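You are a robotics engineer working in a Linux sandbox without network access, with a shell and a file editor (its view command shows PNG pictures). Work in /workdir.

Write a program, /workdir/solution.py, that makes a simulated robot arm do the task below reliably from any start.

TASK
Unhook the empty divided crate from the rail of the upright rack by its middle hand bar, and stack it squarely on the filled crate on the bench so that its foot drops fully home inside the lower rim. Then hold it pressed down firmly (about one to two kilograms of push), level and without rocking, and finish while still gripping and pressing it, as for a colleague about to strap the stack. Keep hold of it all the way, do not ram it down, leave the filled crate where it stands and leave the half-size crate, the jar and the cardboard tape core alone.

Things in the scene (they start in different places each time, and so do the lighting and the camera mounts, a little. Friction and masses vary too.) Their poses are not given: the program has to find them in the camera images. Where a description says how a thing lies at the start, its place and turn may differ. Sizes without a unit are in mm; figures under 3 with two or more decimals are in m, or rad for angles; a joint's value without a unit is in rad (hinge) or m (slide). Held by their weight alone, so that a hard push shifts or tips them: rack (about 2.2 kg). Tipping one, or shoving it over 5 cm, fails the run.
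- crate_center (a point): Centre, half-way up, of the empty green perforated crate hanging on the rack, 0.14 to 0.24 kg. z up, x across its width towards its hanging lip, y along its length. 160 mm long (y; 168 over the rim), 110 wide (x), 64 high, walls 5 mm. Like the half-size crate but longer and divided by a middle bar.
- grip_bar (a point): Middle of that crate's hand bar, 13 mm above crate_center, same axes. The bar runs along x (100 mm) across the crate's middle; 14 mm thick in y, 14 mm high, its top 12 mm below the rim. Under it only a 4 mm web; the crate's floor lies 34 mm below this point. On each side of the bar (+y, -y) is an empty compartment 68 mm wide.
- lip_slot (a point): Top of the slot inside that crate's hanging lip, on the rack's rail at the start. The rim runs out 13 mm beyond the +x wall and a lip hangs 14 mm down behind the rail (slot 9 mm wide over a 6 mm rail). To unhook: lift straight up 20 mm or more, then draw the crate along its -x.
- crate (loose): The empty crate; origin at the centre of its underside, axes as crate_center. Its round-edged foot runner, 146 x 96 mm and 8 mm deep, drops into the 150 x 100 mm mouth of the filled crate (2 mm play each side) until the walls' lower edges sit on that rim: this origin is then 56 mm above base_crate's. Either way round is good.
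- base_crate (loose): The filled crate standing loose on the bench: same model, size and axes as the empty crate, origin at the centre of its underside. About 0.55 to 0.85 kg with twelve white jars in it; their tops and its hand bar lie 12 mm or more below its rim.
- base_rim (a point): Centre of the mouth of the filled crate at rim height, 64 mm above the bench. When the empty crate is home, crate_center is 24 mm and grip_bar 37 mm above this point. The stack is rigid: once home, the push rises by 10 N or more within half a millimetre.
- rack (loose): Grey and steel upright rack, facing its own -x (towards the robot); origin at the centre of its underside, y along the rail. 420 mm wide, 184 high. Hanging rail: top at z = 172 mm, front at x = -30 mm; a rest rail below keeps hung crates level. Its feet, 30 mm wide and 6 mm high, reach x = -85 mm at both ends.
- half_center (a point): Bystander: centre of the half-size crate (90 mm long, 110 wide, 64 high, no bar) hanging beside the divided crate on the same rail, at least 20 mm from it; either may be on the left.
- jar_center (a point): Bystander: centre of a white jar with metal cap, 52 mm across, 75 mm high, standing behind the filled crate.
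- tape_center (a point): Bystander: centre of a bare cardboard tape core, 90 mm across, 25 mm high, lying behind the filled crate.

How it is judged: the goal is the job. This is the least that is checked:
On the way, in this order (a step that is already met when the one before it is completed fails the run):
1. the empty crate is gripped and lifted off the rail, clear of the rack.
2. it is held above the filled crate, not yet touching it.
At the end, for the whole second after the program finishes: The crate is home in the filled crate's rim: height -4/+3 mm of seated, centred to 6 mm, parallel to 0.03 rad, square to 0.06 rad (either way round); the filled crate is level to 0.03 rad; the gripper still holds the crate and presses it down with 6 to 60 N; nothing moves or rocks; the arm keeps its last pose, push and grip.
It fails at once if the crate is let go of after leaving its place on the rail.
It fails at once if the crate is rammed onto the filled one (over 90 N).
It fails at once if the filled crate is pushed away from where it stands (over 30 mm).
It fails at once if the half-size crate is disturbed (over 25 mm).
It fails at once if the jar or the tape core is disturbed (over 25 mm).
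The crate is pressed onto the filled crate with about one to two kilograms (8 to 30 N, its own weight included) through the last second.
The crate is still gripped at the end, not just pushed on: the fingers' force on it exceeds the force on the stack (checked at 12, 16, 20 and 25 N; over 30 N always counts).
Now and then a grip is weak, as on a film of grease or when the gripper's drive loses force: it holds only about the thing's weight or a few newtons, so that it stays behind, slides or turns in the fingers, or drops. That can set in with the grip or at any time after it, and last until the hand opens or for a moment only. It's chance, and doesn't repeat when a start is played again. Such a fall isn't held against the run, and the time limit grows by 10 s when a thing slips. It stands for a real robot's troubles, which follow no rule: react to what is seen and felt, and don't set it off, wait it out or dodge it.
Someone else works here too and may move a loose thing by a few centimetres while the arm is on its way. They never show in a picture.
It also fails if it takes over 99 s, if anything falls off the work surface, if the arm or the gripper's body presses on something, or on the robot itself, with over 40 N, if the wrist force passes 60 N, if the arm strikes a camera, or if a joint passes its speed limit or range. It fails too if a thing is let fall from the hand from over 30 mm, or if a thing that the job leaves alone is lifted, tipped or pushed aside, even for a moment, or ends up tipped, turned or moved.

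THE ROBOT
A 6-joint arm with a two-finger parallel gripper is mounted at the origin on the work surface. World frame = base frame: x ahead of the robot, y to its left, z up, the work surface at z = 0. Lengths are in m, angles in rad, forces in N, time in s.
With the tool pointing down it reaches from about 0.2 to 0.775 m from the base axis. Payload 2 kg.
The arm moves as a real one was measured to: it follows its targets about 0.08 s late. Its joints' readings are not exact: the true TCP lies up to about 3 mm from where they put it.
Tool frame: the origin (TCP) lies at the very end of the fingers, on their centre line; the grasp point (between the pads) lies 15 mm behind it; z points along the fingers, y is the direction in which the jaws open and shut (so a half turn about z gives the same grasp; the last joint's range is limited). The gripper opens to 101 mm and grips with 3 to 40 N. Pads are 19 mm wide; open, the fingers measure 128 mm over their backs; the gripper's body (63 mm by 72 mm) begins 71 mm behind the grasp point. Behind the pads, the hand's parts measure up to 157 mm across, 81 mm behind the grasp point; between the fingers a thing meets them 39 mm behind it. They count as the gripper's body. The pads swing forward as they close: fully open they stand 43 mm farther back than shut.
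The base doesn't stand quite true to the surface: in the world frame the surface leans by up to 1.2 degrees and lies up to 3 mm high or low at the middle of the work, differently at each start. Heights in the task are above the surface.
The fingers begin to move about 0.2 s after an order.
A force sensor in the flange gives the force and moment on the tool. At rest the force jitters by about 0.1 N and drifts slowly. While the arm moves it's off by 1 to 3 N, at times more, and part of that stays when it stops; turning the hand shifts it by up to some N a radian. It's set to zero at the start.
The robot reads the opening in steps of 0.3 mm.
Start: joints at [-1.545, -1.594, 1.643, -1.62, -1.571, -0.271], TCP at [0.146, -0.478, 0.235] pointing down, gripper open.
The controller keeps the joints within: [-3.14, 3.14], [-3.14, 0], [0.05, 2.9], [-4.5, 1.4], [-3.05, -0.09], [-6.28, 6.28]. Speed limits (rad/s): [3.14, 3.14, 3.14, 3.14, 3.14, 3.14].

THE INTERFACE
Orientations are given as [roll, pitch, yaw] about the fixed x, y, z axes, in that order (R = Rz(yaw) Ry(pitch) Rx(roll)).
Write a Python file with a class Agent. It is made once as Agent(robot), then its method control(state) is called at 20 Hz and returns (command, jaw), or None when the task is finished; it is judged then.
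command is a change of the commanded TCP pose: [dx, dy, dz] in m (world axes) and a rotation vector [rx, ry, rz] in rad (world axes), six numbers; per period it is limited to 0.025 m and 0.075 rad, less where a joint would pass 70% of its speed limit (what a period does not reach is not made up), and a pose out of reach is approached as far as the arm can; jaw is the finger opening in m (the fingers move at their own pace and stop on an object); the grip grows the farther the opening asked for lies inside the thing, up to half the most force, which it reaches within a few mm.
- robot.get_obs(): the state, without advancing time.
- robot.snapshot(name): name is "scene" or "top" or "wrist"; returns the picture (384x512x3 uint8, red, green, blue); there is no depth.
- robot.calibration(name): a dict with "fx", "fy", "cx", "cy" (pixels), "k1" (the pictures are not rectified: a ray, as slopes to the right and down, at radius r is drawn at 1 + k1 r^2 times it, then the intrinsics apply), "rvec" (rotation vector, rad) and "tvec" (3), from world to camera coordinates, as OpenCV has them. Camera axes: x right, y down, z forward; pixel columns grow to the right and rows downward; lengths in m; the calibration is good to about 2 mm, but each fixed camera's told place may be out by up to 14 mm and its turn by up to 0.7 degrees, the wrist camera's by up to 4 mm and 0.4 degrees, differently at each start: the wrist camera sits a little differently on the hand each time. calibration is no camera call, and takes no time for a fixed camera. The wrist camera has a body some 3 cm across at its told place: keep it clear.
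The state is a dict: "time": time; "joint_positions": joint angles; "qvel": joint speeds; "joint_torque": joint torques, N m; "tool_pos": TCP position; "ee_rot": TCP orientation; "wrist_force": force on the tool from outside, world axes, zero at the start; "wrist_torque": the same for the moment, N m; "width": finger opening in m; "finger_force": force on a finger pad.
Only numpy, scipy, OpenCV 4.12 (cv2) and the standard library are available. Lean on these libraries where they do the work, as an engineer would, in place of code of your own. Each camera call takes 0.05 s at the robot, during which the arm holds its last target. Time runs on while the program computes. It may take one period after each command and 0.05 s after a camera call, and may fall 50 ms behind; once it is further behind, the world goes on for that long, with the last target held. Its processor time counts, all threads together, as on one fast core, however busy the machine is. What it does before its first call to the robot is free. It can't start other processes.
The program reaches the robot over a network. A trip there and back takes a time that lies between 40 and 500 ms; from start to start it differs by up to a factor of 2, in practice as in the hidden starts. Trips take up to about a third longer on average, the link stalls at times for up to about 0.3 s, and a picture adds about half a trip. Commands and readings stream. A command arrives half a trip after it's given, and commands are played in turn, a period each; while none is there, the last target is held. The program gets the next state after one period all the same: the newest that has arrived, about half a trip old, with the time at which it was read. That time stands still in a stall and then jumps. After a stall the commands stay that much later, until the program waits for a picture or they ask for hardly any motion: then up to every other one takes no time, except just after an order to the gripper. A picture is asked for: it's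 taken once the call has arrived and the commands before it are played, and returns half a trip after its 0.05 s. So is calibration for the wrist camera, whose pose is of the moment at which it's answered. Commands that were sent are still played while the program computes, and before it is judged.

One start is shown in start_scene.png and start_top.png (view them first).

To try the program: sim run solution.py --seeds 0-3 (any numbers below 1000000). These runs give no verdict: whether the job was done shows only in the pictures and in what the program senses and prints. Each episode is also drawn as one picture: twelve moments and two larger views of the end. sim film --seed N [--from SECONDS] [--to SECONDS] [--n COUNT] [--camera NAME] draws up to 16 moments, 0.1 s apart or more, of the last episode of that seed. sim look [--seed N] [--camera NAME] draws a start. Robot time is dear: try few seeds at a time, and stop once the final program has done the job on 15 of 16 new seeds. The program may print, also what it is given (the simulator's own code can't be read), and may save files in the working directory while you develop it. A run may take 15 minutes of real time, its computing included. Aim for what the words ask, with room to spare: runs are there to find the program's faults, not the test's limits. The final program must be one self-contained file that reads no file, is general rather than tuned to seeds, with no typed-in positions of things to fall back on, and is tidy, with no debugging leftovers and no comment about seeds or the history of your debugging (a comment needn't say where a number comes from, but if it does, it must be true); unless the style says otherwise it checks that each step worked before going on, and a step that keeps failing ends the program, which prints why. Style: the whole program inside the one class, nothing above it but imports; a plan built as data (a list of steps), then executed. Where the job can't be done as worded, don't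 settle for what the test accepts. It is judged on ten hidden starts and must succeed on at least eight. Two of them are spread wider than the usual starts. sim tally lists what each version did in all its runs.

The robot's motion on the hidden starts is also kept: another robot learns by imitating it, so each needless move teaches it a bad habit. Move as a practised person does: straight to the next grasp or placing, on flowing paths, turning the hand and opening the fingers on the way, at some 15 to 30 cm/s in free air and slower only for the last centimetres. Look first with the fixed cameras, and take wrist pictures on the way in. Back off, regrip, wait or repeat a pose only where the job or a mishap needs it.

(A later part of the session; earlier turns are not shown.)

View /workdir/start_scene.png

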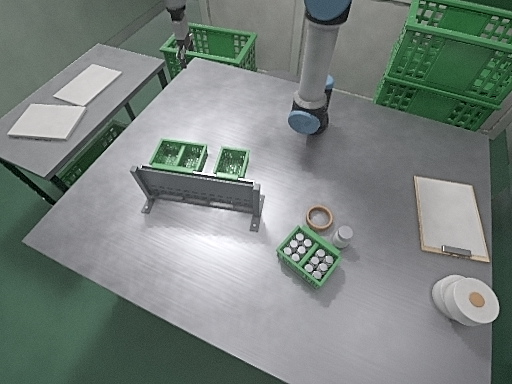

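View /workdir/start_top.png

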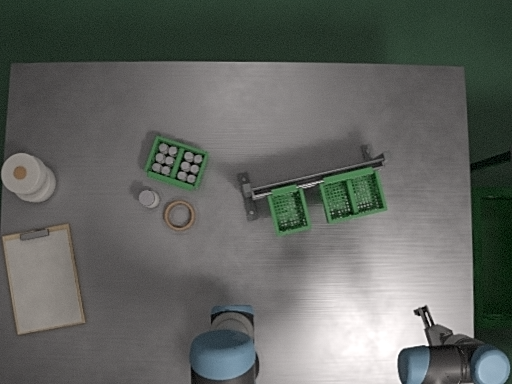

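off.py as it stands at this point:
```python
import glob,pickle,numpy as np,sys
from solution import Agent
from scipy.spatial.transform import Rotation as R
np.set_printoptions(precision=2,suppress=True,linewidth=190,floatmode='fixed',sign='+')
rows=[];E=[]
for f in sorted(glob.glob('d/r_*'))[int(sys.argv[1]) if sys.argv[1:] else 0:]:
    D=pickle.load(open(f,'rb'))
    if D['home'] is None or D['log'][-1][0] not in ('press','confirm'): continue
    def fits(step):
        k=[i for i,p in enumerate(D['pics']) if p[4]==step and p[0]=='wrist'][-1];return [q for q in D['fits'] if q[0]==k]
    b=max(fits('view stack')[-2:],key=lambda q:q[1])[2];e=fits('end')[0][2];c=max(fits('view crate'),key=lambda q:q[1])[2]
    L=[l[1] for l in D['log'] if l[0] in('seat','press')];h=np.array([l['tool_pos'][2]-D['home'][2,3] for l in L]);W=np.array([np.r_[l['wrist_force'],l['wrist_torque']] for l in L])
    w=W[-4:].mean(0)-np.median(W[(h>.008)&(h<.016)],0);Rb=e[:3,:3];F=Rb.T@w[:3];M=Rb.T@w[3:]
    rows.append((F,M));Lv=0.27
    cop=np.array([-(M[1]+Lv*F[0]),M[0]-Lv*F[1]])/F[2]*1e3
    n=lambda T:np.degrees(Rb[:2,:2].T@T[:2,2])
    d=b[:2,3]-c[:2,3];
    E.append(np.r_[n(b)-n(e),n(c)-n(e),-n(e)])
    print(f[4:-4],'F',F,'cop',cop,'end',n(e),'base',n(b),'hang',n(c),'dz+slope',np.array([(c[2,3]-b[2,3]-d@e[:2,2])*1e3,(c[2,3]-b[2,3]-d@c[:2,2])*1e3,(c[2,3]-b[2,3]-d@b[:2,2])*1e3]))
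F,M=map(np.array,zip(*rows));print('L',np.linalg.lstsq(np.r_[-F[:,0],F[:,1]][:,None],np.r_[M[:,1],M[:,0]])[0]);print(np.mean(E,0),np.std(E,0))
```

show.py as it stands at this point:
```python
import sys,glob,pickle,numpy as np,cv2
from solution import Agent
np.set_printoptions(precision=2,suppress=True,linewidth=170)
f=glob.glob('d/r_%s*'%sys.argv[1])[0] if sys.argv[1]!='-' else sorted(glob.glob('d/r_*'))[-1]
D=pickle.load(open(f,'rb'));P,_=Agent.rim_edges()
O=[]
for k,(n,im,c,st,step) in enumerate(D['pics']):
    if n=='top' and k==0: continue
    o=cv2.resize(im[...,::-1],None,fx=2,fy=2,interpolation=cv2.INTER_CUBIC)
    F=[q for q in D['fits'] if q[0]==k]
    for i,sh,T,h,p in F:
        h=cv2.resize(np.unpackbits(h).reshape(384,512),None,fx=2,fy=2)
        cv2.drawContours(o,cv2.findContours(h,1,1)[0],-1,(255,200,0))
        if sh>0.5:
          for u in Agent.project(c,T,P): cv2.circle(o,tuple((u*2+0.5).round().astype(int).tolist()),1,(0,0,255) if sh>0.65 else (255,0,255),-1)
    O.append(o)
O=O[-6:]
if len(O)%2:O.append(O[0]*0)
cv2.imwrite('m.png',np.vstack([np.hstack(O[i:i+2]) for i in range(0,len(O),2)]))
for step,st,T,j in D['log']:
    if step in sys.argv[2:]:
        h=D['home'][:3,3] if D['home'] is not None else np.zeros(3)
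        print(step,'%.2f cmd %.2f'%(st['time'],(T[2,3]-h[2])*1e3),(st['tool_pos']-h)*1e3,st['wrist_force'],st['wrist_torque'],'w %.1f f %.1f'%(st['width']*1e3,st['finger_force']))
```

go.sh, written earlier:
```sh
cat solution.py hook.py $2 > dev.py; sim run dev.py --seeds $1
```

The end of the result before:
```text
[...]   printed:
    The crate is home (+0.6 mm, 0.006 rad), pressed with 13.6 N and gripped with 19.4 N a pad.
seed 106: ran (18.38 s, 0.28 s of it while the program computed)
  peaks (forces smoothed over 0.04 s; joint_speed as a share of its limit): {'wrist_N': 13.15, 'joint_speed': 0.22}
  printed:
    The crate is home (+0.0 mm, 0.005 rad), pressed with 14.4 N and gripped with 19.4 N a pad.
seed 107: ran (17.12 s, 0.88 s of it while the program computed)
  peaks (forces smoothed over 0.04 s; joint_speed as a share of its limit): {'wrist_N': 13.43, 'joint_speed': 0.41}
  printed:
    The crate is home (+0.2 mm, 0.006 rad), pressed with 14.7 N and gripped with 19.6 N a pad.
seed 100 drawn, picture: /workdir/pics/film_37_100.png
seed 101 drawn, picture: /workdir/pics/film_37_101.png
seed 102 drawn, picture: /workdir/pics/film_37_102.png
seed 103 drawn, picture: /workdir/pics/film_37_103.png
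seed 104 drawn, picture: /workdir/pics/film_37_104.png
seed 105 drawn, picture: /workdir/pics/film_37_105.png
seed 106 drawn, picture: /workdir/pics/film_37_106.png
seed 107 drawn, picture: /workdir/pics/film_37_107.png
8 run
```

```bash
cd /workdir; sim run solution.py --seeds 108-115 | grep -v printed:
```

View /workdir/pics/film_37_104.png

View /workdir/pics/film_37_107.png

```text
seed 108: ran (20.69 s, 0.29 s of it while the program computed)
  peaks (forces smoothed over 0.04 s; joint_speed as a share of its limit): {'wrist_N': 10.92, 'joint_speed': 0.23}
    The crate is home (-0.7 mm, 0.012 rad), pressed with 13.1 N and gripped with 19.4 N a pad.
seed 109: ran (18.74 s, 0.28 s of it while the program computed)
  peaks (forces smoothed over 0.04 s; joint_speed as a share of its limit): {'wrist_N': 11.39, 'joint_speed': 0.23}
    The crate is home (+0.1 mm, 0.012 rad), pressed with 13.5 N and gripped with 20.4 N a pad.
seed 110: ran (17.88 s, 0.28 s of it while the program computed)
  peaks (forces smoothed over 0.04 s; joint_speed as a share of its limit): {'wrist_N': 10.93, 'joint_speed': 0.31}
    The crate is home (+1.0 mm, 0.008 rad), pressed with 12.9 N and gripped with 19.2 N a pad.
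seed 111: ran (18.33 s, 0.3 s of it while the program computed)
  peaks (forces smoothed over 0.04 s; joint_speed as a share of its limit): {'wrist_N': 13.71, 'joint_speed': 0.24}
    The crate is home (+0.2 mm, 0.009 rad), pressed with 14.9 N and gripped with 19.6 N a pad.
seed 112: ran (19.6 s, 0.9 s of it while the program computed)
  peaks (forces smoothed over 0.04 s; joint_speed as a share of its limit): {'wrist_N': 12.69, 'joint_speed': 0.28}
    The crate is home (+1.3 mm, 0.011 rad), pressed with 14.6 N and gripped with 19.6 N a pad.
seed 113: ran (23.42 s, 0.88 s of it while the program computed)
  peaks (forces smoothed over 0.04 s; joint_speed as a share of its limit): {'wrist_N': 19.25, 'joint_speed': 0.39}
    The crate is home (-0.0 mm, 0.035 rad), pressed with 14.5 N and gripped with 21.0 N a pad.
seed 114: ran (19.32 s, 0.28 s of it while the program computed)
  peaks (forces smoothed over 0.04 s; joint_speed as a share of its limit): {'wrist_N': 18.18, 'joint_speed': 0.49}
    The crate is home (+0.4 mm, 0.011 rad), pressed with 12.7 N and gripped with 19.4 N a pad.
seed 115: ran (17.24 s, 0.27 s of it while the program computed)
  peaks (forces smoothed over 0.04 s; joint_speed as a share of its limit): {'wrist_N': 11.17, 'joint_speed': 0.2}
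    The crate is home (+1.0 mm, 0.005 rad), pressed with 12.6 N and gripped with 19.4 N a pad.
seed 108 drawn, picture: /workdir/pics/film_45_108.png
seed 109 drawn, picture: /workdir/pics/film_45_109.png
seed 110 drawn, picture: /workdir/pics/film_45_110.png
seed 111 drawn, picture: /workdir/pics/film_45_111.png
seed 112 drawn, picture: /workdir/pics/film_45_112.png
seed 113 drawn, picture: /workdir/pics/film_45_113.png
seed 114 drawn, picture: /workdir/pics/film_45_114.png
seed 115 drawn, picture: /workdir/pics/film_45_115.png
8 run
```

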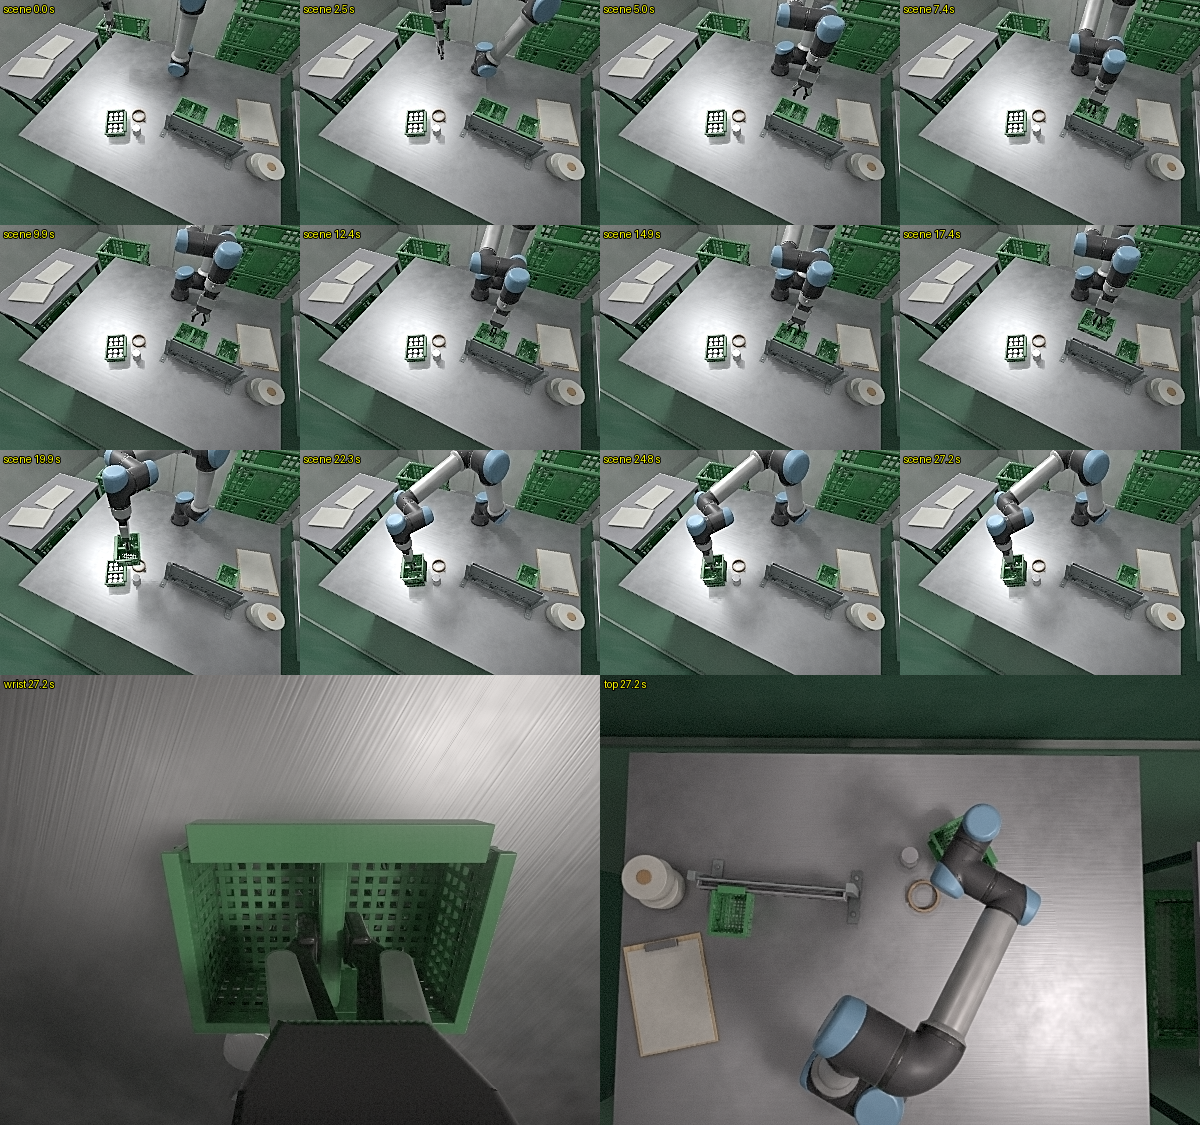

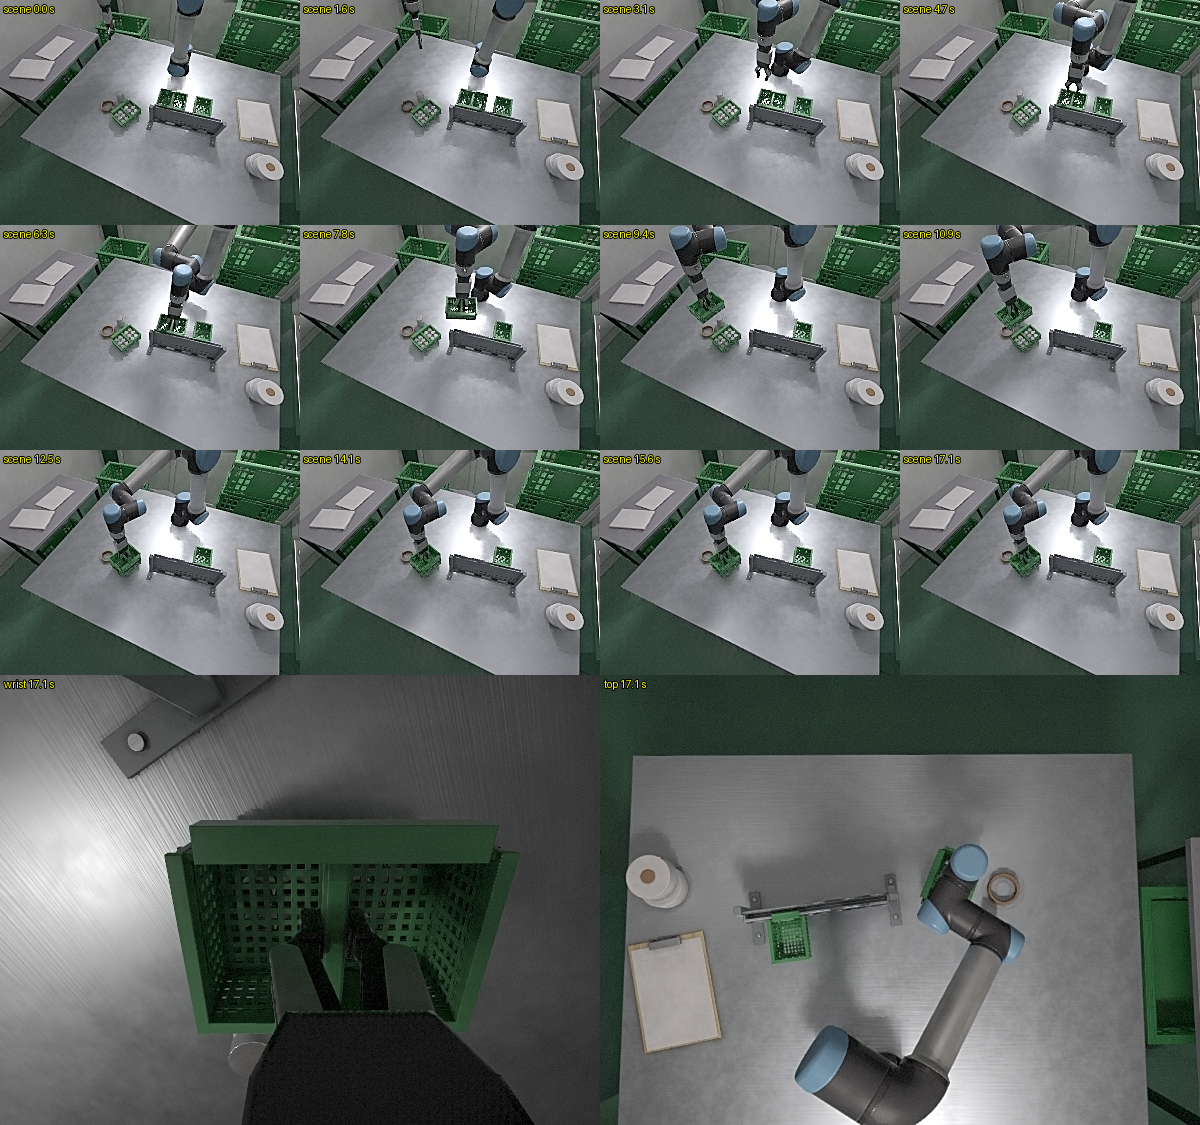

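```bash
cd /workdir; sh go.sh 112-113 | grep -v printed:; python3 off.py -2; python3 show.py - press | awk 'NR%4==0'; ls -t d | head -2
```

View /workdir/m.png

```text
seed 112: ran (21.22 s, 0.27 s of it while the program computed)
  peaks (forces smoothed over 0.04 s; joint_speed as a share of its limit): {'wrist_N': 13.71, 'joint_speed': 0.28}
      survey 0.0-0.2 ([456.0, 164.0, 180.0, 0.0, 0.0, -10.0], [604.0, -160.0, 64.0, 0.0, 0.0, -46.0], 0.45)
      view crate 0.2-5.1 [450.94, 147.75, 173.01, -0.45, -1.19, -9.08]
      grip 5.1-7.5 (0.013348, 17.6)
      carry 7.5-9.9 
      view stack 9.9-10.8 ([-0.66, 2.0, -37.8, 179.4, -0.44, -0.28], [596.22, -178.61, 65.94, 0.25, -1.22, -46.37])
      seat 10.8-14.0 
      press 14.0-17.1 ('dz', 1.34, 'F', [-2.1, 1.4, 13.6], 'M', [0.36, 0.82, -0.03], 0.013348, 19.5)
    The crate is home (+1.3 mm, 0.010 rad), pressed with 13.8 N and gripped with 19.5 N a pad.
      confirm 17.1-18.1 
      shares [0.88, 0.64, 0.67, 0.95, 0.73, 0.73] 2151222_7759
      end F [-2.1  1.1 13.8]
      end in hand 0.74 [-0.8, 1.79, -37.76, 178.91, -0.34, -0.3] rel base [0.18, 0.33, 57.29, -0.45, -0.21, 0.02]
seed 113: ran (24.82 s, 0.82 s of it while the program computed)
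  peaks (forces smoothed over 0.04 s; joint_speed as a share of its limit): {'wrist_N': 20.13, 'joint_speed': 0.39}
      survey 0.0-0.2 ([376.0, 244.0, 180.0, 0.0, 0.0, 14.0], [592.0, -216.0, 64.0, 0.0, 0.0, -90.0], 0.45)
      view crate 0.2-5.1 [360.74, 235.57, 182.44, -0.28, 0.29, 17.0]
      grip 5.1-7.4 (0.013348, 17.2)
      carry 7.4-11.0 
      view stack 11.0-11.9 ([-0.29, -0.59, -37.34, 178.07, -0.72, -0.55], [583.53, -217.57, 67.31, 0.21, 0.31, 89.87])
      seat 11.9-15.6 
      press 15.6-20.7 ('dz', -0.0, 'F', [-1.7, -0.4, 14.5], 'M', [-0.05, 0.15, -0.22], 0.013348, 21.4)
    The crate is home (+0.2 mm, 0.035 rad), pressed with 14.6 N and gripped with 21.4 N a pad.
      confirm 20.7-21.7 
      shares [0.89, 0.61, 0.59, 0.0, 0.07, 0.0, 0.45, 0.43, 0.45, 0.4, 0.36, 0.26, 0.09, 0.43] 2151222_7760
      end F [-1.9 -0.4 14.6]
      end in hand 0.72 [-0.52, -1.28, -37.53, 176.19, -0.22, -0.43] rel base [-0.64, 0.3, 56.2, -2.02, -0.39, -0.15]
seed 112 drawn, picture: /workdir/pics/film_47_112.png
seed 113 drawn, picture: /workdir/pics/film_47_113.png
2 run
2151222_7759 F [ -2.26  -0.63 +13.73] cop [ -8.86 -10.41] end [-1.44 +0.20] base [-1.22 -0.25] hang [-1.22 -0.36] dz+slope [+115.95 +113.48 +113.74]
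2151222_7760 F [ -0.27  +1.40 +14.26] cop [+4.83 -6.28] end [-0.09 +1.81] base [+0.31 -0.21] hang [+0.35 -0.19] dz+slope [+121.55 +117.14 +116.74]
L [+0.30]
[+0.30 -1.24 +0.33 -1.28 +0.76 -1.00] [+0.09 +0.78 +0.11 +0.72 +0.68 +0.80]
press 15.72 cmd 2.60 [-0.12  0.08  4.15] [-3.41 -3.26 -1.55] [-0.02 -0.12 -0.21] w 13.3 f 17.5
press 15.93 cmd 2.20 [-0.13  0.02  3.16] [-4.2  -3.66  0.52] [-0.03  0.2  -0.22] w 13.3 f 17.8
press 16.12 cmd 1.80 [-0.11 -0.03  2.99] [-4.66 -3.57  1.37] [-0.01  0.25 -0.19] w 13.3 f 17.9
press 16.32 cmd 1.40 [-0.06 -0.07  2.72] [-4.67 -3.62  2.11] [-0.01  0.25 -0.19] w 13.3 f 18.0
press 16.52 cmd 1.00 [-0.01 -0.1   2.4 ] [-5.   -3.98  2.7 ] [ 0.01  0.29 -0.19] w 13.3 f 18.2
press 16.73 cmd 1.00 [ 0.03 -0.12  2.1 ] [-5.18 -3.62  3.61] [ 0.02  0.3  -0.19] w 13.3 f 18.3
press 16.93 cmd 1.00 [ 0.06 -0.15  1.75] [-5.24 -3.54  4.12] [ 0.04  0.29 -0.21] w 13.3 f 18.5
press 17.12 cmd 1.00 [ 0.09 -0.18  1.4 ] [-5.26 -3.87  4.31] [-0.06  0.26 -0.19] w 13.3 f 18.7
press 17.32 cmd 1.00 [ 0.09 -0.18  1.37] [-5.37 -3.61  4.49] [-0.05  0.28 -0.2 ] w 13.3 f 18.8
press 17.52 cmd 0.42 [ 0.09 -0.18  1.37] [-5.28 -3.63  4.32] [-0.03  0.27 -0.2 ] w 13.3 f 18.8
press 17.73 cmd 0.42 [ 0.08 -0.18  1.37] [-5.33 -3.83  4.18] [-0.05  0.28 -0.21] w 13.3 f 18.8
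press 17.93 cmd 0.42 [ 0.09 -0.19  1.31] [-5.51 -3.61  4.66] [ 0.01  0.32 -0.22] w 13.3 f 18.9
press 18.12 cmd 0.42 [ 0.04 -0.2   0.85] [-5.9  -3.7   5.47] [-0.    0.36 -0.22] w 13.3 f 19.6
press 18.32 cmd 0.02 [ 0.05 -0.21  0.85] [-6.13 -3.62  5.29] [-0.01  0.37 -0.21] w 13.3 f 19.6
press 18.52 cmd -0.52 [ 0.05 -0.21  0.85] [-5.96 -3.54  5.47] [-0.    0.36 -0.22] w 13.3 f 19.6
press 18.73 cmd -1.05 [ 0.05 -0.21  0.85] [-5.89 -3.82  5.39] [ 0.    0.36 -0.22] w 13.3 f 19.6
press 18.93 cmd -1.58 [ 0.07 -0.22  0.55] [-6.11 -3.19  7.  ] [ 0.1   0.48 -0.2 ] w 13.3 f 20.3
press 19.12 cmd -1.85 [ 0.18 -0.32  0.23] [-6.4  -3.96  8.35] [-0.05  0.52 -0.18] w 13.3 f 21.0
press 19.32 cmd -1.85 [ 0.31 -0.37  0.06] [-7.37 -2.8  14.  ] [ 0.31  0.93 -0.22] w 13.3 f 21.7
press 19.52 cmd -1.85 [ 0.48 -0.44 -0.07] [-8.06 -2.15 18.5 ] [ 0.53  1.25 -0.23] w 13.3 f 22.2
press 19.73 cmd -1.85 [ 0.57 -0.48 -0.13] [-8.82 -1.75 20.13] [ 0.59  1.4  -0.24] w 13.3 f 22.4
press 19.93 cmd -1.27 [ 0.57 -0.49 -0.12] [-8.65 -2.1  20.09] [ 0.59  1.39 -0.23] w 13.3 f 22.4
press 20.12 cmd -1.27 [ 0.56 -0.49 -0.12] [-8.59 -1.93 20.  ] [ 0.6   1.4  -0.23] w 13.3 f 22.4
press 20.32 cmd -1.27 [ 0.57 -0.48 -0.12] [-8.75 -2.02 20.13] [ 0.6   1.39 -0.23] w 13.3 f 22.4
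press 20.52 cmd -1.27 [ 0.47 -0.46 -0.  ] [-5.26 -3.48 12.45] [ 0.    0.21 -0.22] w 13.3 f 21.3
r_2151222_7760.pkl
r_2151222_7759.pkl
```

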